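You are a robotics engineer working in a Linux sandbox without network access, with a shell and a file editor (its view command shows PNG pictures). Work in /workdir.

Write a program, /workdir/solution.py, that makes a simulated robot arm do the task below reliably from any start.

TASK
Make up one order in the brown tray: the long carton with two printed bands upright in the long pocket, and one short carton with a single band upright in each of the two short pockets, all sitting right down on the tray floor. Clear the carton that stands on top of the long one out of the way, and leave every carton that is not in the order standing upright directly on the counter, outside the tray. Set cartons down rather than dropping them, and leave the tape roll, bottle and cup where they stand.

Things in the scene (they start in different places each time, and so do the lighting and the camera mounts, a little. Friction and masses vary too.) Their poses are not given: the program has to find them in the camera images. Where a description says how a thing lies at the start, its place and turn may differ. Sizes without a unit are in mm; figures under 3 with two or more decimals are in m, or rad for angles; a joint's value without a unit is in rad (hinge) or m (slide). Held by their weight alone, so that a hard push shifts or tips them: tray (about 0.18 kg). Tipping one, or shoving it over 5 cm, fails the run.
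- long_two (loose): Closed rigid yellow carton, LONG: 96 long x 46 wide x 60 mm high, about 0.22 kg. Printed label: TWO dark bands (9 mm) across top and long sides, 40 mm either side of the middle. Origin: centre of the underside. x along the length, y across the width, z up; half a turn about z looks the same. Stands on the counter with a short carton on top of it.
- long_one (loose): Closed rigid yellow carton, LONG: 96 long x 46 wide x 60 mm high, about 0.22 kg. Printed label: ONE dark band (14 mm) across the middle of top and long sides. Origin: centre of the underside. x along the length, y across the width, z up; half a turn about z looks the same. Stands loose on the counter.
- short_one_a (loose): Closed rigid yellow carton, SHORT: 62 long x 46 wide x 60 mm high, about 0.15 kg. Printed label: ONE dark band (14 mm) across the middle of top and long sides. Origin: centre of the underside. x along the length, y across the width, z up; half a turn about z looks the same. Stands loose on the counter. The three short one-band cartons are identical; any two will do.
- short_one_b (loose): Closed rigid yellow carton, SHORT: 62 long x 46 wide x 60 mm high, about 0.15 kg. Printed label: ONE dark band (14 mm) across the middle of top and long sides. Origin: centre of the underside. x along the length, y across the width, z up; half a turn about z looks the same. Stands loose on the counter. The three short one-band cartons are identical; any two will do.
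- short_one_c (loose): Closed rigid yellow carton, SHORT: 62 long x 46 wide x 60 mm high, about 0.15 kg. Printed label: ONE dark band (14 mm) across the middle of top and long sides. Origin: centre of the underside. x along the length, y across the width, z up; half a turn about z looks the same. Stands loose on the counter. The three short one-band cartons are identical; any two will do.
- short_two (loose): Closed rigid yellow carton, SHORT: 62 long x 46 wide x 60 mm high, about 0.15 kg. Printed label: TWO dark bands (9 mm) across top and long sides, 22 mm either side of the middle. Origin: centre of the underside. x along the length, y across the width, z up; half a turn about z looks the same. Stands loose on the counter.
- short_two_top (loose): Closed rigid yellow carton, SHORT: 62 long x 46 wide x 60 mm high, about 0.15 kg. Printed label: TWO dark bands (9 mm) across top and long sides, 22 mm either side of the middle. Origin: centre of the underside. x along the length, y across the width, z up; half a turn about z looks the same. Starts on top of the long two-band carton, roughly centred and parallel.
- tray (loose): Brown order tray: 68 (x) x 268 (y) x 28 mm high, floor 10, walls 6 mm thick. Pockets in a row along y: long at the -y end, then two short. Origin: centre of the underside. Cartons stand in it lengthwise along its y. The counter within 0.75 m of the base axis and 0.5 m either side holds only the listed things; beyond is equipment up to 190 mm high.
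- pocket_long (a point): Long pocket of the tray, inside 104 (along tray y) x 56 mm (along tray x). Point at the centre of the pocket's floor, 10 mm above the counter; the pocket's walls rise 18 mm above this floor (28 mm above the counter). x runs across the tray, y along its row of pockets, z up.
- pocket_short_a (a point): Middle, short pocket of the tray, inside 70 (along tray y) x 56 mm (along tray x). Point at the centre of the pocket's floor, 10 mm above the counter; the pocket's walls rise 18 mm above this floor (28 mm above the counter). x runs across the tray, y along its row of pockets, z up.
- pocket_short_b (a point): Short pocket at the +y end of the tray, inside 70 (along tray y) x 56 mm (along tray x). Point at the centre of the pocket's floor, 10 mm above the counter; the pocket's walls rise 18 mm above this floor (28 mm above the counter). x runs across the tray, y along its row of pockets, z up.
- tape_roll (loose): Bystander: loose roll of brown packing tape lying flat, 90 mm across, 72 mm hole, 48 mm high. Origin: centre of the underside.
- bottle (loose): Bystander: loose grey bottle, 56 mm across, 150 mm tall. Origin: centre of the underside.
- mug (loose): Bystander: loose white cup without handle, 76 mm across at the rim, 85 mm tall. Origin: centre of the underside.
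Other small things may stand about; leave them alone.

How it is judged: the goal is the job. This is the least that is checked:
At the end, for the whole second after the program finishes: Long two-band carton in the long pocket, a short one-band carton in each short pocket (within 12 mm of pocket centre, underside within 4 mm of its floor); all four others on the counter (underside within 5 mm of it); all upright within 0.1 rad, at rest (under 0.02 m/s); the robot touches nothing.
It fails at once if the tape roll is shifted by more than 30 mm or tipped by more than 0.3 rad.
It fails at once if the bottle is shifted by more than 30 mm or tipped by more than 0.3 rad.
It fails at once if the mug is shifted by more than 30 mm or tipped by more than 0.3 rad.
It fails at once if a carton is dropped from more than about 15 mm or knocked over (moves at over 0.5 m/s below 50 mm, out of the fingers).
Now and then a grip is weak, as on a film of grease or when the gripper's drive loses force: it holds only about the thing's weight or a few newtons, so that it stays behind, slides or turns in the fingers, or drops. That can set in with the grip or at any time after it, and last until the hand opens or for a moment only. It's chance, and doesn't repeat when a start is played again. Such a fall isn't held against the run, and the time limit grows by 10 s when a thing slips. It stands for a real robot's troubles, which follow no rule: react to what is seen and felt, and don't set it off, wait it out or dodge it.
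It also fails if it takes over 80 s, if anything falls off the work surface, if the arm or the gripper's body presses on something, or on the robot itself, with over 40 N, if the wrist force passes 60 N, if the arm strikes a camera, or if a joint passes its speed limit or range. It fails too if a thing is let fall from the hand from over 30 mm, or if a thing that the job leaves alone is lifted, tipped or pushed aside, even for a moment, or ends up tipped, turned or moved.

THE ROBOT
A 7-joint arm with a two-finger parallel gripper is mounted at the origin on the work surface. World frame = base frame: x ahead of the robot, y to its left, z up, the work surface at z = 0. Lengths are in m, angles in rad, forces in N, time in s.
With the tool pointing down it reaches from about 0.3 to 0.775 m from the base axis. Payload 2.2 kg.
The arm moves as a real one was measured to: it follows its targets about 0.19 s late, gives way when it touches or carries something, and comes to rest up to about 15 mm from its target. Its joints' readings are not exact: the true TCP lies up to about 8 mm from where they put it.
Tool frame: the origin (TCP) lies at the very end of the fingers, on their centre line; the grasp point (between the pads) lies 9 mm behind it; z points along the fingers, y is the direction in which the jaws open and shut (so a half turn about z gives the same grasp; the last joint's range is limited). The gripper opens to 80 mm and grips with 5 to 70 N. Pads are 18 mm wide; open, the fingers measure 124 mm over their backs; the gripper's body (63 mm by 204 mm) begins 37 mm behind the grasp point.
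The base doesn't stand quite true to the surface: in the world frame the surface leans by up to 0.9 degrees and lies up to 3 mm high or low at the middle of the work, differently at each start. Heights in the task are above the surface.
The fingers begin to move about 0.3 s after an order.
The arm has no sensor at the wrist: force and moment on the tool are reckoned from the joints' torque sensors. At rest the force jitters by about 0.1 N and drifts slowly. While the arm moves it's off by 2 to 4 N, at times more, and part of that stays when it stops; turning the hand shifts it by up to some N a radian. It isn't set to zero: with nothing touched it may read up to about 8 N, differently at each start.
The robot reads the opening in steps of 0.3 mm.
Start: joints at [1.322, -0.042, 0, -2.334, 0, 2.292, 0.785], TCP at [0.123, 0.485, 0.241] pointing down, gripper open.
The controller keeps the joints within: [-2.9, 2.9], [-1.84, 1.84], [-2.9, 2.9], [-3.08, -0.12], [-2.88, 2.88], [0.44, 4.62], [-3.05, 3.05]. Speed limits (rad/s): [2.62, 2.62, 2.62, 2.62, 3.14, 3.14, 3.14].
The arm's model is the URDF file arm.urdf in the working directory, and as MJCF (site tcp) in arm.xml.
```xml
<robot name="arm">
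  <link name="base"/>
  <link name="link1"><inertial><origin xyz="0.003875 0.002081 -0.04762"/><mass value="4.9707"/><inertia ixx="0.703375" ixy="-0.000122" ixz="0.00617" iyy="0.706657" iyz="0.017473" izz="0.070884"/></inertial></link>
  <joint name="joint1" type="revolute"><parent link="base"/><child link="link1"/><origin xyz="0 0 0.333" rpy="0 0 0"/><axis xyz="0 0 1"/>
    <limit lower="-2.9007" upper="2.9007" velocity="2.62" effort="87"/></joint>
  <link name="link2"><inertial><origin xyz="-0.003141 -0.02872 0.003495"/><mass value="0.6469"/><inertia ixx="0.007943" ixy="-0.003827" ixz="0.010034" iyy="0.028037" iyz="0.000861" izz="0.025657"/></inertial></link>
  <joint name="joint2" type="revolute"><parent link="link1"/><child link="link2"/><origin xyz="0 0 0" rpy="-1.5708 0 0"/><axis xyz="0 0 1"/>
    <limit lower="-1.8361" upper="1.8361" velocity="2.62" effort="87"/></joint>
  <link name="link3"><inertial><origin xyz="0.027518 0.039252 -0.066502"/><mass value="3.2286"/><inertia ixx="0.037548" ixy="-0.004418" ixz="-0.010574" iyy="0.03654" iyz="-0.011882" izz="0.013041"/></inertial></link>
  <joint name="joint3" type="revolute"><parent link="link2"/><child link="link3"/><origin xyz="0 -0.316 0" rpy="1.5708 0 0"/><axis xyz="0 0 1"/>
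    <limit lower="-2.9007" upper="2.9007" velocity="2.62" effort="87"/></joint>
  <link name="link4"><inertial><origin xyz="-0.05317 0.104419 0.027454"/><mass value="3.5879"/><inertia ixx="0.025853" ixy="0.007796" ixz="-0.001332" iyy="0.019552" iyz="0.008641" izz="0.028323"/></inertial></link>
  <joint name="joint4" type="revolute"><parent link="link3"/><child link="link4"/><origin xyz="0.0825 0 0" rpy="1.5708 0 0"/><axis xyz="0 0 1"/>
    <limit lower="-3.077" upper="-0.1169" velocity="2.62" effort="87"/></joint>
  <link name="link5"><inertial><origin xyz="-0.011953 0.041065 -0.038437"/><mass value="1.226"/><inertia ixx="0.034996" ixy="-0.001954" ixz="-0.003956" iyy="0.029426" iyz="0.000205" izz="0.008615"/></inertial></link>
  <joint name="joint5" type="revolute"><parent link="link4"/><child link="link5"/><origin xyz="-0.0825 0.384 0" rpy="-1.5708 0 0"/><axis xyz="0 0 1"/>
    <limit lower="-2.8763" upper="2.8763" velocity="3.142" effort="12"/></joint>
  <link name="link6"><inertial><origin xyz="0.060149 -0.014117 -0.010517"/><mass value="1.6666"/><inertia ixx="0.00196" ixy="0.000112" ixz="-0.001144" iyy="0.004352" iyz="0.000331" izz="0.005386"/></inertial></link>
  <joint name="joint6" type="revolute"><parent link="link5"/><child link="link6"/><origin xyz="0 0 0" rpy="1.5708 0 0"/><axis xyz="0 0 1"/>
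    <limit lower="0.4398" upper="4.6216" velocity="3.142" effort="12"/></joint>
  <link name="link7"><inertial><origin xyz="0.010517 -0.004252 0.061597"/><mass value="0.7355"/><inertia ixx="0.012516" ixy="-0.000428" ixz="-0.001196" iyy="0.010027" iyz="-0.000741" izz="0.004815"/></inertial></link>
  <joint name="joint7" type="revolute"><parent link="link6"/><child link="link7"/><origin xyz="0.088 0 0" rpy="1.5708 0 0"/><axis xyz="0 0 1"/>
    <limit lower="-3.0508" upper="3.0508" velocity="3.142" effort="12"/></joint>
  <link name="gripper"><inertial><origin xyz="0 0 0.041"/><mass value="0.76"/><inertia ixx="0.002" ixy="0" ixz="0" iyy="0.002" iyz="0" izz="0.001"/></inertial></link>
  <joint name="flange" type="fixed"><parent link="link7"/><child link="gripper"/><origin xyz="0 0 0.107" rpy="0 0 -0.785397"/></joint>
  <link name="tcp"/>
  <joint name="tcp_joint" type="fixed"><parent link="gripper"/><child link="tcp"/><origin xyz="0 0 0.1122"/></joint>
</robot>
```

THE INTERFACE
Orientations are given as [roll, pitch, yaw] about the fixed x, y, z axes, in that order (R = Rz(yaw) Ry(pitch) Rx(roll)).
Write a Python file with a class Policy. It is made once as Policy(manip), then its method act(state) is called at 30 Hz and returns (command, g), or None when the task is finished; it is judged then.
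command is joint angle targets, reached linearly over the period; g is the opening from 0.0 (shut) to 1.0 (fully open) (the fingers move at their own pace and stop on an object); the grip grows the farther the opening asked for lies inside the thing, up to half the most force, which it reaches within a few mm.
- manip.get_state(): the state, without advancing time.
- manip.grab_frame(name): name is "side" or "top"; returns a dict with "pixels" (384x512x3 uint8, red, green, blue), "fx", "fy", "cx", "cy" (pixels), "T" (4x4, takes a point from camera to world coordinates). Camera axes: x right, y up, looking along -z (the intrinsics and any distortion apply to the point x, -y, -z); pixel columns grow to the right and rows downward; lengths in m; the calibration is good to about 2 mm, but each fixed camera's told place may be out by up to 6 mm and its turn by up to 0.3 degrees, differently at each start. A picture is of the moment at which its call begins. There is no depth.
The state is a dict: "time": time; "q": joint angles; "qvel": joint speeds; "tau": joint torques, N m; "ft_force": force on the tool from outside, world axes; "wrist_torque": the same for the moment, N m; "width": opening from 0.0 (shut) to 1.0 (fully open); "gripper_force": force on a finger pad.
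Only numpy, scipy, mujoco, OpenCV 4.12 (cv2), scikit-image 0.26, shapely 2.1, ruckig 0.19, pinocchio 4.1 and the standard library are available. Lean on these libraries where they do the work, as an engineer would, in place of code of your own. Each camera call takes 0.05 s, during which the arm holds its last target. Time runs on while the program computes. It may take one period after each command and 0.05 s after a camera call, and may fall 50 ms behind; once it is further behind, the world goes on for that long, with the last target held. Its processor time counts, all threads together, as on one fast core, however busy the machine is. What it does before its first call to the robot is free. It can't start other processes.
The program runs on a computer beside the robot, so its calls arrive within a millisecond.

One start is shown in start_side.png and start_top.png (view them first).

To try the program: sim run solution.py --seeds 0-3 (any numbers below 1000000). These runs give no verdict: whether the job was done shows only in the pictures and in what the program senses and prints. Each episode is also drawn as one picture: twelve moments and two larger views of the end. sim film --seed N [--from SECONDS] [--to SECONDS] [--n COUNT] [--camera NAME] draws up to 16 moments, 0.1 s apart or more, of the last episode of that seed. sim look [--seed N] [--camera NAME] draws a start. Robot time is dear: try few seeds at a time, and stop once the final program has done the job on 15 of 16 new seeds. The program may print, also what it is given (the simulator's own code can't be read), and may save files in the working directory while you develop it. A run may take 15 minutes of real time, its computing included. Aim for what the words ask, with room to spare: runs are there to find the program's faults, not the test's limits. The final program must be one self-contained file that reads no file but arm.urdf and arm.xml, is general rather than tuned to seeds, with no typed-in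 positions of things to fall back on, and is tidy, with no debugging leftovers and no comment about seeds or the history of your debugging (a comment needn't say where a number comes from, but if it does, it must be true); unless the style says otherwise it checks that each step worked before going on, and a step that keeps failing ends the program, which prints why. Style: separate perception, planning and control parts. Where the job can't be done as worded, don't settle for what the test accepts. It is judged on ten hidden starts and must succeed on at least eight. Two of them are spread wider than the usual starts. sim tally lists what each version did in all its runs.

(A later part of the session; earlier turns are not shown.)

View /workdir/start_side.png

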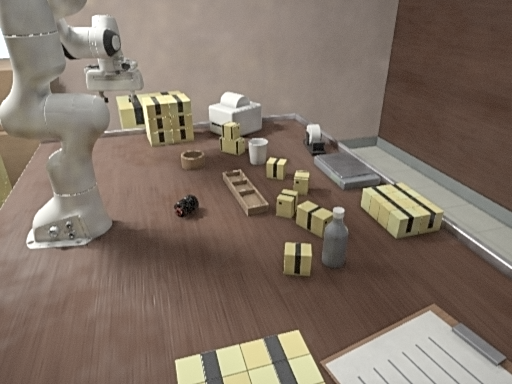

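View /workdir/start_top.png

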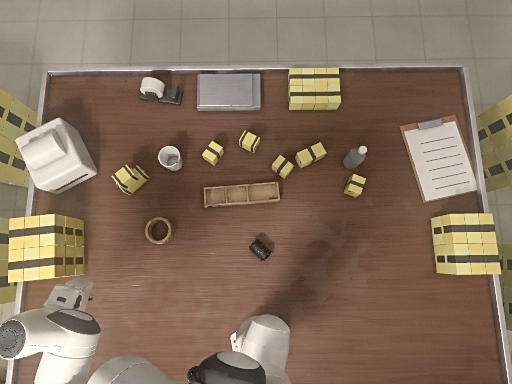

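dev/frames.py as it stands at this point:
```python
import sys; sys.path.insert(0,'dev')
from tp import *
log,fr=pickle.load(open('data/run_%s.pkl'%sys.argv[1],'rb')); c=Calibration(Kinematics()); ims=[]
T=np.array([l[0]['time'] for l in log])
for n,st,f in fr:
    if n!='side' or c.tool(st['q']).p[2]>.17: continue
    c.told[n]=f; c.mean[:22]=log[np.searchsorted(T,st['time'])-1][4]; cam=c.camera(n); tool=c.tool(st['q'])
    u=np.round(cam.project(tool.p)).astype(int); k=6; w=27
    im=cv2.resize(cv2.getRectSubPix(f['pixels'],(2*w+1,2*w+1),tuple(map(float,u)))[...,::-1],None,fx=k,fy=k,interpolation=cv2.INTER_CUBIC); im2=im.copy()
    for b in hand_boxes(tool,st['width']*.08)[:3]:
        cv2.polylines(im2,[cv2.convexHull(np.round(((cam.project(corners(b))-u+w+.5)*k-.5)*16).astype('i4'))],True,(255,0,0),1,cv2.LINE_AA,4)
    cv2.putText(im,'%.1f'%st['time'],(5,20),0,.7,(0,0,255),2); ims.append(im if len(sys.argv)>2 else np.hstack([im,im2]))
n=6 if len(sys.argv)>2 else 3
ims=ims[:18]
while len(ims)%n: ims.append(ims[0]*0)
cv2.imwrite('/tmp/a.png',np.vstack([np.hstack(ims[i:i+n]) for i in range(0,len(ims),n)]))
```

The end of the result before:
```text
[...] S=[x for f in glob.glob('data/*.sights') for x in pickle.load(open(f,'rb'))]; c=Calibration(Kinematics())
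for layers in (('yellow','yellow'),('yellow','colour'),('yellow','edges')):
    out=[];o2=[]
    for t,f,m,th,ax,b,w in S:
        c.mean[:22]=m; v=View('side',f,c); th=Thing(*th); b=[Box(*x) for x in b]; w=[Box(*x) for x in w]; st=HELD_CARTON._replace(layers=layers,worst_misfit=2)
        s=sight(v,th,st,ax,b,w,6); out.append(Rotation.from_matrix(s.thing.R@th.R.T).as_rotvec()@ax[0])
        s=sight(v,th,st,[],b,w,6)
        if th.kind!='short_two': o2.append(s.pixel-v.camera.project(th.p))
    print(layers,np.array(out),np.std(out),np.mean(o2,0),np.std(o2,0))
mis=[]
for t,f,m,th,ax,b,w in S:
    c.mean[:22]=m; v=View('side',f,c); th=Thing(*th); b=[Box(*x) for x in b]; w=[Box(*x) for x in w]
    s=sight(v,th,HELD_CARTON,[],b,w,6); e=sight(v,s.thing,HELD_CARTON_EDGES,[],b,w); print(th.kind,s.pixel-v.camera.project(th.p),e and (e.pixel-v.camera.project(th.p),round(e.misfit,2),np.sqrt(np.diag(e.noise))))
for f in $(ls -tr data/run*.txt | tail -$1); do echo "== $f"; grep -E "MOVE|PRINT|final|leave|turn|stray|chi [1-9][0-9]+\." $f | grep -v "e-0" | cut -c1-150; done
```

```bash
cd /workdir && awk '/def room_at/{f=1} f' dev/src.py | head -c 29500
```

```bash
cd /workdir && awk '/def room_at/{f=1} f' dev/src.py | tail -c +29400; sed -n 385,410p dev/src.py; export OMP_NUM_THREADS=1; python dev/frames.py 0.2146 x
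```

View /tmp/a.png

```text
    def room_at(self, scene, obstacles, carton, grasp, gap_weight):
        """The room the hand has around a carton, and the opening that gives it."""
        pose = tool_pose(carton, grasp)
        if not self.lean_allowed(pose):
            return -np.inf, None
        body = pose.p + self.body @ pose.R.T
        own = np.linalg.norm(np.maximum(np.abs((body - carton.p) @ carton.R) - carton.shape.half, 0), axis=1).min()
        room = min(obstacles.clearance(body), 2 * own, self.AMPLE_ROOM,
                   max(self.equipment_gap(scene, body[::3]), self.TIGHT_ROOM))
        best = (-np.inf, None)
        for gap in (0.017, 0.013, 0.010, 0.007, 0.004):
            if min(room, gap_weight * gap) <= best[0]:
                break
            opening = min(grasp.width + 2 * gap, MAX_OPENING)
            outside = obstacles.clearance(pose.p + self.fingers(opening) @ pose.R.T)
            best = max(best, (min(room, outside, gap_weight * (opening - grasp.width) / 2), opening))
        return best

    def best_move(self, scene, carton, goals, q):
        """The roomiest and plainest way to bring a carton to one of the goals; None if there is none."""
        obstacles, now, best = self.obstacles(scene.without(carton)), self.calibration.tool(q), None
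        for grasp in grasps_for(carton):
            if best is not None and best.merit >= self.AMPLE_ROOM - grasp.cost - 1e-9:
                break
            floor = self.LEAST_ROOM if best is None else max(self.LEAST_ROOM, best.merit + grasp.cost)
            usable = [goal for goal in goals if self.lean_allowed(tool_pose(goal, grasp))]
            if not usable:
                continue
            pick_room, opening = self.room_at(scene, obstacles, carton, grasp, 1.2)
            if pick_room <= floor:
                continue
            options = []
            for goal in usable:
                place_room, release = self.room_at(scene, obstacles, goal, grasp, 3)
                room = min(pick_room, place_room)
                merit = room - grasp.cost - 1.5 * max(self.FAIR_ROOM - room, 0)
                if room <= floor or (best is not None and merit <= best.merit):
                    continue
                for held in (grasp, grasp._replace(R=grasp.R * [-1, -1, 1])):
                    turns = [to_polar(pose)[3] for pose in (now, tool_pose(carton, held), tool_pose(goal, held))]
                    options.append((0.0003 * np.abs(np.diff(turns)).sum() - room,
                                    Move(carton, held, goal, opening, release, room, merit)))
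            for _, move in sorted(options, key=lambda option: option[0]):
                pick, place = tool_pose(carton, move.grasp), tool_pose(move.goal, move.grasp)
                if self.reach(q, raised(pick, 0.1), pick, raised(pick, 0.1), raised(place, 0.1), place) is not None:
                    best = move
                    break
        return best

    def free_spots(self, scene):
        """Clear places on the counter; those near the tray and in plain view come first."""
        xy = np.mgrid[0.2:0.68:0.02, -0.42:0.43:0.02].reshape(2, -1).T
        xy = xy[(np.hypot(*xy.T) > 0.37) & (np.hypot(*xy.T) < 0.67)]
        points = np.c_[xy, np.full(len(xy), CARTON_HEIGHT / 2)]
        beside, above = self.obstacles(scene).gaps(points)
        room = (beside - 0.05 * (above < -0.045)).min(0)
        side = self.calibration.camera("side")
        hidden = side.depths(points - side.p, [t.box for t in scene.cartons + scene.posts], 0.03) < 1
        sight_line = (scene.tray.p - side.p)[:2] / np.linalg.norm((scene.tray.p - side.p)[:2])
        offset = xy - scene.tray.p[:2]
        hiding = (offset @ sight_line < 0) & (np.abs(offset @ [-sight_line[1], sight_line[0]]) < 0.09)
        cost = np.linalg.norm(offset, axis=1) + 0.15 * hidden + 0.1 * hiding + 8 * np.maximum(0.085 - room, 0)
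        spots = []
        for i in np.argsort(cost):
            if room[i] > 0.06 and all(np.linalg.norm(xy[i] - spot) > 0.07 for spot in spots):
                spots.append(xy[i])
                if len(spots) == 3:
                    break
        return spots

    def counter_goals(self, scene, kind, rest):
        """Sets of poses for a carton on the counter, in order of preference.

        An upright carton lies along the tray; any other so that it can be rolled sideways towards upright.
        """
        for spot in self.free_spots(scene):
            if rest == "upright":
                yaw = heading(scene.tray.R[:, 1])
            else:
                yaw = heading(spot) + (0 if rest == "side" and kind.startswith("short") else np.pi / 2)
            for turns in ((0, 4), (1, 2, 3, 5, 6, 7)):
                yield [resting(kind, spot, yaw + k * np.pi / 4, rest=rest) for k in turns]

    def move_to_counter(self, scene, carton, q):
        """Stand a carton on a free spot; failing that, put it there in a way that is a step nearer to upright."""
        for rest in RESTS:
            moves = []
            for goals in self.counter_goals(scene.without(carton), carton.kind, rest):
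                move = self.best_move(scene, carton, goals, q)
                moves += [move] if move else []
                if move and (move.room > self.FAIR_ROOM or len(moves) == 3):
                    break
            if moves:
                return max(moves, key=lambda m: min(m.room, self.FAIR_ROOM))
        return None

    def release_at(self, scene, goal, grasp, q, least_room):
        """How far to open after putting a held carton at a goal; None if the hand does not fit there."""
        room, release = self.room_at(scene, self.obstacles(scene), goal, grasp, 3)
        return release if room > least_room and self.reach(q, tool_pose(goal, grasp)) is not None else None

    def spot_for_held(self, scene, kind, grasp, q):
        """Where to put the carton that is in the hand, and how far to open there."""
        turn = to_polar(self.calibration.tool(q))[3]
        for rest, least_room in itertools.product(RESTS, (self.TIGHT_ROOM, self.LEAST_ROOM)):
            for goals in self.counter_goals(scene, kind, rest):
                for goal in sorted(goals, key=lambda g: abs(to_polar(tool_pose(g, grasp))[3] - turn)):
                    if release := self.release_at(scene, goal, grasp, q, least_room):
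                        return goal, release
        raise Failure("there is nowhere to put down the carton in the hand")

    def showing(self, scene, hover, load, q):
        """A pose over the hover pose in which the side camera sees the carton obliquely."""
        side, obstacles, options = self.calibration.camera("side"), self.obstacles(scene), []
        now = self.calibration.tool(q)
        shape = self.outline(now, MAX_OPENING, load)
        blockers = [t.box for t in scene.cartons + scene.posts]
        for slant in np.pi / 4 + np.arange(4) * np.pi / 2:
            turn = wrap(heading(hover.p - side.p) + slant - heading(hover.R[:, 1]))
            R = rot(EZ * turn) @ hover.R
            lowest = obstacles.lift_needed(hover.p * [1, 1, 0] + shape @ R.T, self.FLYOVER_MARGIN)
            for extra in (0, 0.05) if abs(turn) < 1.7 else ():
                pose = Pose(np.r_[hover.p[:2], max(lowest, hover.p[2]) + extra], R)
                if self.reach(q, pose, hover) is not None:
                    box = Box(pose.p + R @ now.R.T @ (load.p - now.p), R @ now.R.T @ load.R, load.shape.half)
                    seen = side.share_seen(box, blockers + hand_boxes(pose, MAX_OPENING)[2:])
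                    way = abs(turn) + abs(to_polar(pose)[3] - to_polar(now)[3])
                    options.append((0.1 * way + 3 * pose.p[2] - min(seen, 0.8), pose))
        return min(options, key=lambda option: option[0], default=(0, hover))[1]

    def next_move(self, scene, q):
        """The next thing to do, or None when the order is complete and the rest is tidy."""
        loose = [c for c in scene.cartons if scene.pocket_of(c) is None]
        for carton in sorted(loose, key=lambda c: -c.p[2]):
            if not carton.upright or carton.underside > 0.004:
                move = self.move_to_counter(scene, carton, q)
                if move is None:
                    raise Failure(f"the hand has no room to put a {carton.kind} carton on the counter")
                return move
        pocket = self.next_pocket(scene)
        return pocket and self.fill(scene, pocket, [c for c in loose if c.kind == pocket.kind], q)

    def next_pocket(self, scene):
        """A cramped pocket goes first, while its neighbours are empty; otherwise the side camera's farthest."""
        filled, obstacles = [scene.pocket_of(c) for c in scene.cartons], self.obstacles(scene)
        eye = self.calibration.camera("side").p

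        def priority(pocket):
            goal = scene.in_pocket(pocket)
            room, _ = self.room_at(scene, obstacles, goal, grasps_for(goal)[0], 3)
            return min(room, -0.01), -np.linalg.norm(goal.p - eye)

        return min((pocket for pocket in POCKETS if pocket not in filled), key=priority, default=None)

    def fill(self, scene, pocket, cartons, q):
        """Straight into the pocket, or by way of a free spot if no one hold suits both ends."""
        goal = scene.in_pocket(pocket)

        def best(moves):
            return max(filter(None, moves), default=None,
                       key=lambda m: m.merit + 0.01 * m.carton.handled - 0.005 * np.linalg.norm(m.carton.p - goal.p))

        move = best(self.best_move(scene, c, [goal, half_turned(goal)], q) for c in cartons)
        if move is None or move.room < self.TIGHT_ROOM:
            for detour in filter(None, (self.move_to_counter(scene, c, q) for c in cartons if not c.handled)):
                onward = self.best_move(scene.without(detour.carton), detour.goal, [goal, half_turned(goal)], q)
                if onward and min(detour.room, onward.room) > (move.room + 0.003 if move else 0):
                    move = detour._replace(room=min(detour.room, onward.room))
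        if move is None:
            raise Failure(f"the hand has no room to bring a {pocket.kind} carton to its pocket")
        return move

    def lookout(self, boxes, q, toward):
        """A pose not far off the way from which the arm hides none of the boxes."""
        start, options = to_polar(self.calibration.tool(q)), []
        top, side = (self.calibration.camera(name) for name in ("top", "side"))
        radius, height, turn = 0.44, 0.2, np.clip(start[3], -2, 2)
        ahead = self.calibration.joints_for(from_polar([radius, 0, height, turn, 0, 0]),
                                            np.array([0, 0, 0, -2.3, 0, 2.3, -turn]))
        for bearing in np.arange(-1.3, 1.31, 0.13):
            pose = from_polar([radius, bearing, height, turn, 0, 0])
            joints = ahead + [bearing, 0, 0, 0, 0, 0, 0]
            robot = hand_boxes(pose, MAX_OPENING) + self.calibration.kinematics.arm_boxes(joints)
            hidden = [sum(1 - camera.share_seen(box, robot) for box in boxes) for camera in (top, side)]
            way = abs(bearing - start[1]) + abs(bearing - toward)
            options.append((way + 20 * hidden[0] + 3 * hidden[1], pose))
        return min(options, key=lambda option: option[0])[1]

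    def route(self, scene, start, goal, opening, load=None):
        """Poses at the control rate: up, across on an arc over whatever is in the way, and down."""
        a, b = to_polar(start), to_polar(goal)
        shape = self.outline(start, opening, load)
        obstacles, options = self.obstacles(scene), []

        def across(s, bulge):
            c = a + (b - a) * s
            c[0] += bulge * 4 * s * (1 - s)
            return c

        for bulge in (0, -0.07, 0.07, -0.14):
            samples = [across(s, bulge) * [1, 1, 0, 1, 1, 1] for s in np.linspace(0, 1, 17)]
            if bulge and not all(0.33 < c[0] < 0.7 for c in samples[3:-3]):
                continue
            poses = [from_polar(c) for c in samples]
            points = np.concatenate([pose.p + shape @ pose.R.T for pose in poses])
            height = max(obstacles.lift_needed(points, self.FLYOVER_MARGIN), a[2], b[2])
            length = np.linalg.norm(np.diff([pose.p for pose in poses], axis=0), axis=1).sum()
            options.append((height + 0.2 * length + 0.1 * abs(bulge), bulge, height, length))
            if height <= max(a[2], b[2]):
                break
        _, bulge, height, length = min(options)
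        speed, acceleration = (0.45, 1.3) if load is not None else (0.75, 2.0)
        rise, fall = (stroke_time(height - z, 0.35, acceleration) for z in (a[2], b[2]))
        cross = max(stroke_time(length, speed, acceleration), stroke_time(abs(b[3] - a[3]), 1.9, 7),
                    stroke_time(np.linalg.norm(b[4:] - a[4:]), 1.0, 3))
        leave = rise - min(0.18 * cross, 0.35 * rise)
        arrive = leave + cross - min(0.15 * cross, 0.3 * fall)
        path = []
        for t in np.arange(DT, arrive + fall + DT, DT):
            c = across(ease(t - leave, cross), bulge)
            c[2] = a[2] + (height - a[2]) * ease(t, rise) + (b[2] - height) * ease(t - arrive, fall)
            path.append(from_polar(c))
        return path


def ease(t, duration):
    s = np.clip(t / max(duration, 1e-9), 0, 1)
    return s ** 3 * (10 - 15 * s + 6 * s * s)


def stroke_time(distance, speed, acceleration):
    """The time a minimum-jerk stroke needs to keep within a speed and an acceleration."""
    return max(1.875 * distance / speed, np.sqrt(5.77 * max(distance, 0) / acceleration))


def straight(start, goal, duration):
    a, b = to_polar(start), to_polar(goal)
    return [from_polar(a + (b - a) * ease(t, duration)) for t in np.arange(DT, duration + DT, DT)]


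def creep(start, depth, speed):
    """Straight down at a steady speed."""
    drops = np.cumsum([speed * DT * ease(t, 0.3) for t in np.arange(DT, depth / speed + 0.15, DT)])
    return [raised(start, -drop) for drop in drops]


# ======================================================================================
# Control
# ======================================================================================

class Arm:
    """Tracks joint paths closely in spite of the arm's lag, softness and friction, and works the gripper.

    The arm acts like a spring and damper towards its target, so a wanted torque is had by
    offsetting the target. Methods that take time are generators that yield once per period.
    """

    TOOL_STIFFNESS = np.array([400, 400, 400, 15, 15, 15])
    TOOL_DAMPING = np.array([37, 37, 37, 2, 2, 2])
    JOINT_STIFFNESS = np.diag([40, 30, 50, 25, 35, 25, 10])
    JOINT_DAMPING = np.diag([4, 6, 5, 5, 3, 2, 1])
    FRICTION = np.array([1.1, 1.05, 0.55, 0.65, 0.95, 0.85, 0.26])
    LEAD = 3  # periods from a command to its effect
    PROPORTIONAL, INTEGRAL, DERIVATIVE, FRICTION_SHARE = 0.7, 2.5, 0.4, 0.8
    SPEED_SHARE = 0.65
    FIRM_GRIP, FINGER_DELAY = 15.0, 0.25

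    def __init__(self, calibration, state):
        self.calibration, self.kinematics, self.state = calibration, calibration.kinematics, state
        self.reference = np.array(state["q"])
        self.command, self.opening = self.reference, MAX_OPENING
        self.integral = np.zeros(7)

    @property
    def q(self):
        return self.state["q"]

    @property
    def width(self):
        return self.state["width"] * MAX_OPENING

    @property
    def pose(self):
        """Where the tool is meant to be."""
        return self.calibration.tool(self.reference)

    @property
    def error(self):
        return self.calibration.tool(self.q).p - self.pose.p

    def servo(self, q, velocity, q_ahead, velocity_ahead, acceleration_ahead):
        _, J = self.kinematics.jacobian(q_ahead)
        stiffness = J.T * self.TOOL_STIFFNESS @ J + self.JOINT_STIFFNESS
        damping = J.T * self.TOOL_DAMPING @ J + self.JOINT_DAMPING
        error, drift = q - self.q, velocity - self.state["qvel"]
        self.integral = np.clip(self.integral + self.INTEGRAL * DT * stiffness @ np.clip(error, -0.01, 0.01), -6, 6)
        sliding = np.tanh(velocity_ahead / 0.02 + (error + 0.05 * drift) / 0.002)
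        torque = (self.kinematics.inertial_torque(q_ahead, acceleration_ahead) + self.integral
                  + damping @ (velocity_ahead + self.DERIVATIVE * drift) + self.FRICTION_SHARE * self.FRICTION * sliding)
        target = q_ahead + np.linalg.solve(stiffness, torque) + self.PROPORTIONAL * error
        step = 0.85 * self.kinematics.SPEED * DT
        self.reference = q
        self.command = np.clip(self.command + np.clip(target - self.command, -step, step),
                               self.kinematics.LOW + 0.02, self.kinematics.HIGH - 0.02)

    def hold(self, seconds, until=lambda: False):
        """Stay put for a time, or until a condition is met; says whether it was."""
        rest = np.zeros(7)
        for _ in range(round(seconds / DT)):
            if until():
                return True
            self.servo(self.reference, rest, self.reference, rest, rest)
            yield
        return until()

    def settle(self, tolerance, seconds):
        yield from self.hold(seconds, lambda: np.linalg.norm(self.error) < tolerance
                             and np.abs(self.state["qvel"]).max() < 15 * tolerance)

    def joint_path(self, poses):
        path = [self.reference]
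        for pose in poses:
            path.append(self.calibration.joints_for(pose, path[-1]))
            if path[-1] is None:
                raise Failure("a pose on the way is out of the arm's reach")
        haste = (np.abs(np.diff(path, axis=0)) / DT / self.kinematics.SPEED).max() / self.SPEED_SHARE
        steps = np.linspace(0, len(poses), int(np.ceil(len(poses) * max(haste, 1))) + 1)
        return CubicSpline(np.arange(len(path)), path)(np.r_[0, steps])

    def follow(self, poses, stop=lambda: False):
        """Move along the poses. Says whether it was cut short by stop(), in which case it brakes along the path."""
        path = self.joint_path(poses)
        done = yield from self.track(path, stop)
        if done is None:
            return False
        braking = done + np.r_[0, np.cumsum(np.linspace(1, 0, 10))]
        yield from self.track(CubicSpline(np.arange(len(path)), path)(np.minimum(braking, len(path) - 1)), lambda: False)
        return True

    def track(self, path, stop):
        """Returns the step at which stop() came true, or None."""
        padded = np.r_[path, [path[-1]] * (self.LEAD + 1)]
        velocity = np.gradient(padded, DT, axis=0)
        acceleration = np.gradient(velocity, DT, axis=0)
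        for i in range(len(path)):
            if stop():
                return i
            ahead = i + self.LEAD
            self.servo(padded[i], velocity[i], padded[ahead], velocity[ahead], acceleration[ahead])
            yield
        return None

    def press(self, poses, force, stop=lambda: False):
        """Move down along the poses until something pushes back; says whether anything did."""
        history = deque(maxlen=14)

        def resisted():
            history.append((self.state["ft_force"][2], self.error[2], self.integral))
            push, lag = (history[-1][k] - np.median([entry[k] for entry in list(history)[:7]]) for k in (0, 1))
            return stop() or (push > force and lag > 0.0015) or push > 2 * force

        if (yield from self.track(self.joint_path(poses), resisted)) is None:
            return False
        self.reference = self.joint_path([raised(self.pose, self.error[2])])[-1]
        self.integral = history[0][2]
        return True

    def grip(self):
        self.opening = 0.0
        widths = deque(maxlen=4)

        def gripping():
            widths.append(self.width)
            return len(widths) == 4 and np.ptp(widths) < 0.0005 and self.state["gripper_force"] > 1

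        yield from self.hold(1.6, gripping)

    def grip_is_weak(self):
        return self.state["gripper_force"] < self.FIRM_GRIP

    def open(self, opening):
        self.opening = opening
        return (yield from self.hold(1.6, lambda: self.width > opening - 0.003))


# ======================================================================================
# Task
# ======================================================================================

class Task:
    """Moves one carton at a time, checks each step, and looks at everything afresh after a setback."""

    MAX_SETBACKS, MAX_MOVES, MAX_TRIES = 5, 12, 3
    HOVER = 0.022  # of a carton's underside over the tray's rim or the counter, when it is lined up
    SEATED = 0.01

    def __init__(self, manip):
        self.calibration = Calibration(Kinematics())
        self.perception = Perception(manip, self.calibration)
        self.planner = Planner(self.calibration)
        self.arm = Arm(self.calibration, manip.get_state())
        self.scene = self.perception.scene

    def run(self):
        self.perception.first_survey()
        setbacks, trouble = 0, None
        for _ in range(self.MAX_MOVES):
            try:
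                if trouble is not None:
                    yield from self.start_over(trouble)
                    trouble = None
                move = self.planner.next_move(self.scene, self.arm.reference)
                if move is None:
                    return
                DEBUG('MOVE', move.carton.kind, move.carton.p, '->', move.goal.p, 'room %.4f merit %.4f' % (move.room, move.merit), move.opening, move.release, move.grasp.p)
                hold = yield from self.pick(move)
                placed = yield from self.place(hold, move)
                yield from self.inspect(placed)
            except Setback as setback:
                setbacks += 1
                if setbacks > self.MAX_SETBACKS:
                    raise Failure(f"too many setbacks, the last being that {setback}") from setback
                print(f"Setback: {setback}.")
                trouble = self.arm.pose.p
        raise Failure("the order is not complete after many moves")

    def travel(self, goal, load=None, stop=lambda: False):
        arm = self.arm
        route = self.planner.route(self.scene, arm.pose, goal, max(arm.opening, arm.width), load)
        return (yield from arm.follow(route, stop))

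    def start_over(self, trouble):
        """Get clear of where the trouble was and find out how things lie."""
        arm, scene = self.arm, self.scene
        if arm.pose.p[2] < 0.14:
            yield from arm.follow(straight(arm.pose, raised(arm.pose, 0.14 - arm.pose.p[2]), 0.7))
        arm.opening = MAX_OPENING
        around = Box(trouble * [1, 1, 0], np.eye(3), np.array([0.12, 0.12, 0.03]))
        boxes = [around] + [t.box for t in scene.cartons + [scene.tray]]
        yield from self.travel(self.planner.lookout(boxes, arm.reference, heading(trouble)))
        yield from arm.settle(0.004, 0.3)
        self.perception.survey_again()

    def pick(self, move):
        """Grip a carton and ease it off its footing; grip again if the grip is weak."""
        arm, carton = self.arm, move.carton
        grasp = tool_pose(carton, move.grasp)
        above = raised(grasp, corners(carton.box)[:, 2].max() + 0.02 - grasp.p[2])
        arm.opening = move.opening
        yield from self.travel(above)
        yield from arm.hold(1.0, lambda: abs(arm.width - move.opening) < 0.002 and np.linalg.norm(arm.error) < 0.003)
        if (yield from arm.press(straight(arm.pose, grasp, 0.7), 5.0)):
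            raise Setback("the fingers met something on the way down")
        for _ in range(self.MAX_TRIES):
            yield from arm.grip()
            q, width = arm.q, arm.width
            if abs(width - move.grasp.width) > 0.004:
                yield from arm.open(move.opening)
                raise Setback("the fingers did not shut squarely on the carton")
            weak = yield from arm.follow(straight(arm.pose, raised(grasp, 0.008), 0.3), arm.grip_is_weak)
            if not (weak or arm.grip_is_weak()):
                return self.perception.take(carton, q, width)
            print("The grip is weak; gripping again.")
            yield from arm.follow(straight(arm.pose, grasp, 0.3))
            yield from arm.open(min(move.opening, width + 0.012))
        raise Setback("the grip stays weak")

    def lost(self, hold):
        return self.arm.width < hold.width - 0.006

    def grasp_of(self, hold):
        """The tool's pose in the frame of the carton it holds, as now estimated."""
        return Grasp(-self.calibration.value(hold.key) @ hold.R, hold.R.T, hold.width, 0.0)

    def carry(self, hold, pose):
        arm = self.arm
        yield from self.travel(pose, self.perception.held(hold, arm.reference), lambda: self.lost(hold))
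        yield from arm.settle(0.004, 0.3)
        if self.lost(hold):
            raise Setback("the carton slipped out of the fingers")

    def hover_over(self, hold, goal):
        rim = TRAY_HEIGHT - TRAY_FLOOR if goal.underside > TRAY_FLOOR / 2 else 0.0
        return raised(tool_pose(goal, self.grasp_of(hold)), rim + self.HOVER)

    def show(self, hold, goal):
        """Bring the carton over its goal and measure how it sits in the hand; says whether that is unchanged."""
        arm = self.arm
        load = self.perception.held(hold, arm.reference)
        pose = self.planner.showing(self.scene, self.hover_over(hold, goal), load, arm.reference)
        yield from self.carry(hold, pose)
        return self.perception.check_hold(hold, oblique=True)

    def lower(self, hold, goal):
        """Line the carton up over its goal and lower it until it touches; returns (touched, height left)."""
        arm = self.arm
        target = tool_pose(goal, self.grasp_of(hold))
        height = arm.pose.p[2] - target.p[2] - 0.008
        DEBUG('  correct', (target.p - arm.pose.p) * 1e3)
        yield from arm.follow(straight(arm.pose, raised(target, height), 0.35))
        yield from arm.settle(0.001, 0.5)
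        touched = yield from arm.press(creep(arm.pose, height + 0.012, 0.04), 3.0, lambda: self.lost(hold))
        if self.lost(hold):
            raise Setback("the carton slipped out of the fingers")
        return touched, self.calibration.tool(arm.q).p[2] - target.p[2]

    def place(self, hold, move):
        """Put the carton at its goal, or on the counter for a new grip if it cannot be got there."""
        goal, release, pocket = move.goal, move.release, self.scene.pocket_of(move.goal)
        for tries_left in range(self.MAX_TRIES, -1, -1):
            if not (yield from self.show(hold, goal)):
                print("The carton has slipped in the fingers; allowing for that.")
                release = self.planner.release_at(self.scene, goal, self.grasp_of(hold), self.arm.reference,
                                                  self.planner.LEAST_ROOM)
            if release is None or (pocket and not tries_left):
                pocket = None
                goal, release = self.planner.spot_for_held(self.scene, hold.kind, self.grasp_of(hold), self.arm.reference)
            yield from self.carry(hold, self.hover_over(hold, goal))
            if not self.perception.check_hold(hold, oblique=False) and tries_left:
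                continue
            if pocket:
                goal = replace(goal, p=self.scene.in_pocket(pocket).p)
            touched, height = yield from self.lower(hold, goal)
            if height < self.SEATED or not pocket:
                return (yield from self.release(hold, TRAY_FLOOR if pocket else 0.0, touched, release))
            print("The carton met the tray's rim; lining it up again.")
            self.calibration.loosen(hold.key, [0.004, 0, 0.002])
            self.calibration.loosen(self.scene.tray.key, [0.002, 0.002, 0])
            yield from self.carry(hold, self.hover_over(hold, goal))
            self.perception.glance_at_tray(hold)

    def release(self, hold, level, touched, opening):
        arm = self.arm
        arm.opening = opening
        yield from arm.hold(arm.FINGER_DELAY)
        carton = self.perception.leave(hold, arm.q, level, touched)
        if not (yield from arm.open(opening)):
            raise Failure("the gripper does not open")
        clear = corners(carton.box)[:, 2].max() + 0.012 - arm.pose.p[2]
        yield from arm.follow(straight(arm.pose, raised(arm.pose, clear), 0.45))
        return carton

    def inspect(self, placed):
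        """Stand aside and check on what has been put down or uncovered."""
        arm, scene = self.arm, self.scene
        cartons = [placed] + [c for c in scene.cartons if c.key is None]
        pocket = self.planner.next_pocket(scene)
        bearings = [heading(c.p) for c in scene.cartons if pocket and c.kind == pocket.kind and not scene.pocket_of(c)]
        toward = min(bearings, key=lambda b: abs(b - heading(scene.tray.p)), default=heading(placed.p))
        yield from self.travel(self.planner.lookout([t.box for t in cartons + [scene.tray]], arm.reference, toward))
        yield from arm.settle(0.004, 0.2)
        self.perception.review(cartons)


class Policy:
    def __init__(self, manip):
        self.task = Task(manip)
        self.steps = self.task.run()

    def act(self, state):
        arm = self.task.arm
        arm.state = state
        try:
            next(self.steps)
        except StopIteration:
            print("The order is complete.")
            return None
        except Failure as failure:
            print(f"Stopped: {failure}.")
            return None
```

```text
except Failure as failure:
            print(f"Stopped: {failure}.")
            return None
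        return arm.command, arm.opening / MAX_OPENING
        base, pose = self.base_pose(), self.kinematics.forward(q + self.value(self.joints))
        return Pose(base.p + base.R @ pose.p, base.R @ pose.R)

    def joints_for(self, pose, q):
        base, zero = self.base_pose(), self.value(self.joints)
        found = self.kinematics.inverse(Pose((pose.p - base.p) @ base.R, base.R.T @ pose.R), q + zero)
        return None if found is None else found - zero

    def held_centre(self, key, q):
        tool = self.tool(q)
        return tool.p + tool.R @ self.value(key)

    def see_resting(self, name, key, pixel, noise):
        return self.update([self.base, self.mounts[name], key],
                           lambda: self.camera(name).project(self.value(key)) - pixel, noise)

    def see_held(self, name, key, q, pixel, noise):
        return self.update([self.base, self.joints, self.mounts[name], key],
                           lambda: self.camera(name).project(self.held_centre(key, q)) - pixel, noise)

    def tie(self, held_key, q, resting_key, axes, sigma):
        """The held carton was where the resting one is, to within sigma along each of the axes."""
        return self.update([self.base, self.joints, held_key, resting_key],
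                           lambda: axes @ (self.held_centre(held_key, q) - self.value(resting_key)),
                           np.diag(np.square(sigma)))
```

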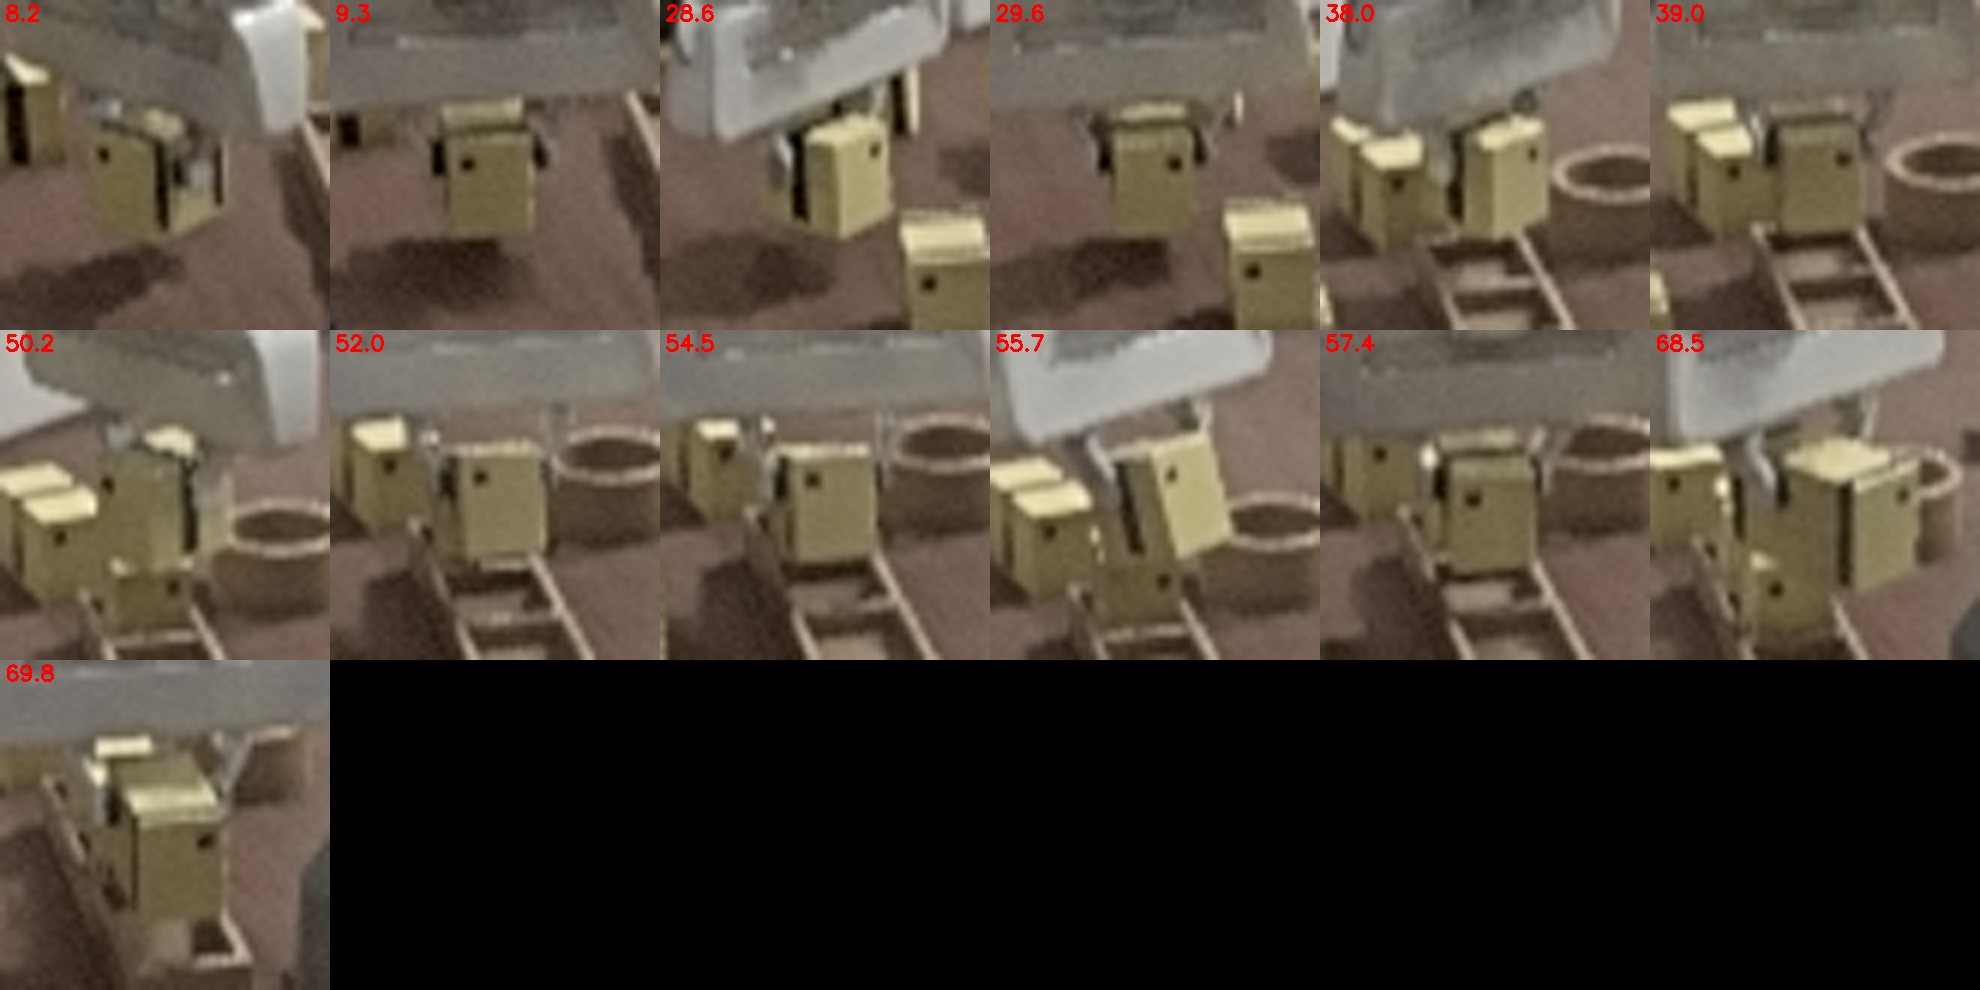

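```bash
cd /workdir && export OMP_NUM_THREADS=1; ls data/*.sights | wc -l; cat dev/tp.py | head -20; cat > dev/turn.py <<'E'
import sys,glob; sys.path.insert(0,'dev')
from tp import *
S=[(f[9:15],x) for f in sorted(glob.glob('data/*.sights')) for x in pickle.load(open(f,'rb'))]; c=Calibration(Kinematics())
for n,(t,f,m,th,ax,b,w) in S:
    c.mean[:22]=m; v=View('side',f,c); th=Thing(*th); b=[Box(*x) for x in b]; w=[Box(*x) for x in w]
    ang=lambda s: Rotation.from_matrix(s.thing.R@th.R.T).as_rotvec()@ax[0]
    Y=HELD_CARTON._replace(worst_misfit=2,least_seen=0); E=HELD_CARTON_EDGES._replace(worst_misfit=2,least_seen=0)
    y=sight(v,th,Y,ax,b,w,6); ye=sight(v,y.thing,E,ax,b,w); y0=sight(v,th,Y,[],b,w,6); y0e=sight(v,y0.thing,E,ax,b,w); e=sight(v,th,E,ax,b,w)
    p=v.camera.project(th.p)
    print(n,'%5.1f %-9s'%(t,th.kind),' | '.join('%5.2f m%.2f %4.1f %4.1f'%(ang(s),s.misfit,*(s.pixel-p)) for s in (y,ye,y0,y0e,e)))
E
python dev/turn.py
```

```text
8
import sys,pickle,time,numpy as np,cv2
np.set_printoptions(precision=3,suppress=True,linewidth=200)
V='-v' in sys.argv
def DEBUG(*a):
    if V or '!!!' in str(a[0]): print(*a)
exec(compile(open('dev/src.py').read(),'dev/src.py','exec'))
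L=pickle.load(open('data/looks.pkl','rb'))
class M:
    def __init__(s,f): s.f=f
    def grab_frame(s,n): return s.f[n]
    def get_state(s): return dict(q=np.array([1.322,-.042,0,-2.334,0,2.292,.785]),width=1.)
def draw(P,f,name,crop,k=3):
    im=cv2.resize(f[name]['pixels'][...,::-1],None,fx=k,fy=k,interpolation=cv2.INTER_CUBIC); cam=P.calibration.camera(name); sc=P.scene
    pp=lambda X:np.round(((cam.project(X)+.5)*k-.5)*16).astype('i4')
    col=dict(short_one=(0,255,0),short_two=(0,0,255),long_one=(255,0,255),long_two=(255,255,0),tray=(255,0,0))
    for t in sc.cartons+[sc.tray]:
        for i in facing(t,cam):
            if t.shape.parents[i]<0 or t.kind=='tray' and t.shape.normals[i][2]: cv2.polylines(im,[pp(t.p+t.shape.quads[i]@t.R.T)],True,col[t.kind],1,cv2.LINE_AA,4)
    a=np.linspace(0,6.28,30)
    for p in sc.posts:
0.2146   8.2 short_two -0.08 m0.19 -0.8 -0.1 |  0.01 m0.62 -1.4 -0.6 |  0.00 m0.21 -0.9 -0.2 |  0.01 m0.62 -1.4 -0.6 |  0.01 m0.60 -1.4 -0.6
0.2146  28.6 short_one -0.04 m0.16  0.1  0.2 |  0.06 m0.38  0.4 -0.2 |  0.00 m0.16  0.2  0.0 |  0.06 m0.38  0.4 -0.2 |  0.06 m0.38  0.4 -0.2
0.2146  38.0 short_one -0.07 m0.09 -0.8  0.1 |  0.04 m0.41 -0.2 -0.0 |  0.00 m0.10 -0.8 -0.2 |  0.06 m0.45 -0.2 -0.2 |  0.05 m0.44 -0.2 -0.1
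0.2146  50.2 short_one  0.33 m0.28 -1.0  2.4 |  0.04 m0.75 -0.6  2.6 |  0.00 m0.21 -0.5  3.6 |  0.01 m0.57 -0.6  0.9 |  0.01 m0.56 -0.6 -1.9
0.2146  55.7 short_one -0.20 m0.09 -1.4  1.0 | -0.35 m0.47 -1.5  0.8 |  0.00 m0.15 -1.7  0.3 | -0.34 m0.48 -1.6  0.6 | -0.33 m0.51 -1.6  0.2
0.2146  68.5 long_two   0.08 m0.18 -0.4  0.7 |  0.00 m0.40 -0.4  0.2 |  0.00 m0.18 -0.5  0.0 |  0.00 m0.42 -0.4  0.2 | -0.00 m0.42 -0.4  0.2
0.2216   7.6 short_two  0.05 m0.10 -0.9  0.5 |  0.02 m0.36 -1.1  0.2 |  0.00 m0.10 -0.9  0.3 |  0.02 m0.36 -1.1  0.2 |  0.01 m0.36 -1.1  0.2
0.2216  20.3 long_two  -0.06 m0.10 -0.6  1.3 | -0.06 m0.57 -0.9  1.2 |  0.00 m0.12 -0.6  1.5 | -0.02 m0.61 -0.8  2.2 | -0.05 m0.56 -0.9  0.8
0.2216  30.7 short_one  0.03 m0.11  0.2 -0.3 |  0.02 m0.51  0.0 -0.1 |  0.00 m0.11  0.2 -0.2 |  0.02 m0.50  0.0 -0.1 |  0.02 m0.51 -0.0 -0.1
0.2216  42.5 short_one  0.03 m0.20  0.0  0.5 |  0.00 m0.46 -0.2 -0.0 |  0.00 m0.19  0.0  0.4 |  0.00 m0.46 -0.2 -0.0 |  0.00 m0.46 -0.2 -0.0
0.2254   6.5 short_two -0.06 m0.19 -0.3 -0.3 | -0.01 m0.65 -0.9 -0.7 |  0.00 m0.19 -0.4 -0.4 | -0.01 m0.65 -0.8 -0.7 |  0.00 m0.67 -0.9 -0.7
0.2254  17.5 short_one  0.07 m0.16  0.1 -0.7 | -0.04 m0.54 -0.2  0.2 |  0.00 m0.17 -0.2 -0.5 | -0.04 m0.54 -0.2  0.2 | -0.03 m0.54 -0.2  0.2
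0.2254  28.3 short_one  0.07 m0.16 -0.0  0.9 | -0.03 m0.58 -0.3  0.4 |  0.00 m0.19 -0.1  1.3 | -0.03 m0.65 -0.3  0.5 | -0.04 m0.50 -0.3  0.4
0.2254  39.1 long_two  -0.06 m0.28  1.8 -0.8 | -0.02 m0.82  2.5 -1.6 |  0.00 m0.29  1.7 -0.6 |  0.09 m0.85  2.4 -0.9 |  0.01 m0.58 -0.5 -0.4
0.2369   8.5 short_two -0.01 m0.22 -3.1 -1.3 |  0.01 m0.47 -3.6 -1.3 |  0.00 m0.21 -3.1 -1.3 |  0.01 m0.47 -3.6 -1.3 |  0.04 m0.82 -1.0 -0.2
0.2369  19.6 short_one  0.06 m0.16 -0.1 -0.9 |  0.02 m0.61  0.1 -0.8 |  0.00 m0.16 -0.2 -0.8 |  0.01 m0.60  0.1 -0.8 |  0.01 m0.60  0.1 -0.8
0.2369  31.0 short_one  0.05 m0.16 -0.2 -0.3 |  0.04 m0.60 -0.8 -1.4 |  0.00 m0.16 -0.2 -0.5 |  0.04 m0.61 -0.8 -1.4 |  0.03 m0.60 -0.7 -1.5
0.2369  43.4 long_two   0.01 m0.15 -0.0 -0.4 | -0.00 m0.53  0.2  0.2 |  0.00 m0.15 -0.0 -0.2 | -0.00 m0.53  0.2  0.2 | -0.00 m0.53  0.2  0.2
0.2417   7.3 short_two -0.08 m0.15 -1.4 -0.7 | -0.02 m0.60 -1.2 -1.2 |  0.00 m0.15 -1.2 -0.9 | -0.02 m0.60 -1.2 -1.2 |  0.07 m0.73 -1.1 -0.4
0.2417  17.2 short_one -0.09 m0.16 -0.4 -0.0 |  0.10 m0.70  0.3 -1.0 |  0.00 m0.18 -0.3 -0.1 |  0.11 m0.69  0.4 -1.0 |  0.11 m0.69  0.4 -1.0
0.2417  27.7 short_one  0.01 m0.13 -0.2 -0.4 |  0.03 m0.61 -0.0  0.2 |  0.00 m0.13 -0.2 -0.4 |  0.03 m0.61 -0.0  0.2 |  0.02 m0.64 -0.0  0.2
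0.2417  38.5 long_two   0.05 m0.22 -1.7 -1.0 | -0.03 m0.39 -1.5 -0.0 |  0.00 m0.22 -1.7 -0.7 | -0.03 m0.38 -1.5 -0.1 | -0.03 m0.36 -1.5 -0.0
0.2426   6.0 short_two -0.06 m0.14 -1.6  0.9 | -0.03 m0.29 -1.7  0.6 |  0.00 m0.15 -1.5  0.7 | -0.03 m0.31 -1.7  0.6 | -0.03 m0.77  0.7 -0.3
0.2426  18.0 short_one -0.01 m0.20 -0.1 -0.3 | -0.00 m0.55 -0.3 -0.2 |  0.00 m0.19 -0.1 -0.3 | -0.00 m0.55 -0.3 -0.2 | -0.00 m0.55 -0.3 -0.2
0.2426  28.3 short_one  0.13 m0.23  0.6  1.2 |  0.14 m0.77 -0.4  0.6 |  0.00 m0.23  0.6  0.6 |  0.09 m0.71 -0.3  0.2 |  0.11 m0.68 -0.3  0.2
0.2426  39.2 long_two  -0.03 m0.20 -0.1  0.8 |  0.00 m0.31 -0.2  0.2 |  0.00 m0.20 -0.2  0.5 |  0.00 m0.33 -0.2  0.2 |  0.01 m0.33 -0.2  0.1
0.2436   6.8 short_two -0.05 m0.16  0.4 -1.5 | -0.02 m0.53 -0.0 -1.2 |  0.00 m0.17  0.4 -1.4 | -0.02 m0.53 -0.0 -1.2 | -0.02 m0.50 -0.0 -1.2
0.2436  17.9 short_one -0.01 m0.21  0.6 -0.2 | -0.00 m0.49  0.3 -0.4 |  0.00 m0.21  0.6 -0.2 | -0.00 m0.49  0.3 -0.4 | -0.00 m0.49  0.3 -0.4
0.2436  29.7 short_one -0.04 m0.14 -0.1 -0.3 |  0.08 m0.68  0.9 -1.0 |  0.00 m0.14 -0.0 -0.5 |  0.08 m0.68  0.9 -1.0 |  0.07 m0.68  0.9 -1.0
0.2436  42.1 long_two  -0.01 m0.25 -0.3 -0.3 | -0.01 m0.49  0.0  0.2 |  0.00 m0.25 -0.3 -0.2 | -0.02 m0.48 -0.0  0.1 | -0.02 m0.48 -0.0  0.1
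0.2691   8.8 short_two  0.07 m0.12 -1.0  1.2 |  0.01 m0.29 -0.9  0.6 |  0.00 m0.12 -0.9  0.9 |  0.01 m0.30 -0.9  0.6 |  0.02 m0.32 -0.9  0.6
0.2691  19.9 short_one  0.01 m0.15 -0.2 -0.0 |  0.04 m0.43 -0.1 -0.1 |  0.00 m0.14 -0.2 -0.0 |  0.04 m0.43 -0.1 -0.1 |  0.04 m0.44 -0.1 -0.1
0.2691  31.0 short_one -0.09 m0.10  0.0 -0.4 |  0.01 m0.46 -0.3 -0.1 |  0.00 m0.11 -0.1 -0.1 |  0.02 m0.46 -0.3 -0.0 |  0.02 m0.46 -0.3 -0.0
0.2691  43.8 long_two   0.00 m0.14  0.5 -0.1 |  0.00 m0.36  0.3 -0.2 |  0.00 m0.14  0.5 -0.1 |  0.00 m0.36  0.3 -0.2 |  0.00 m0.36  0.3 -0.2
```

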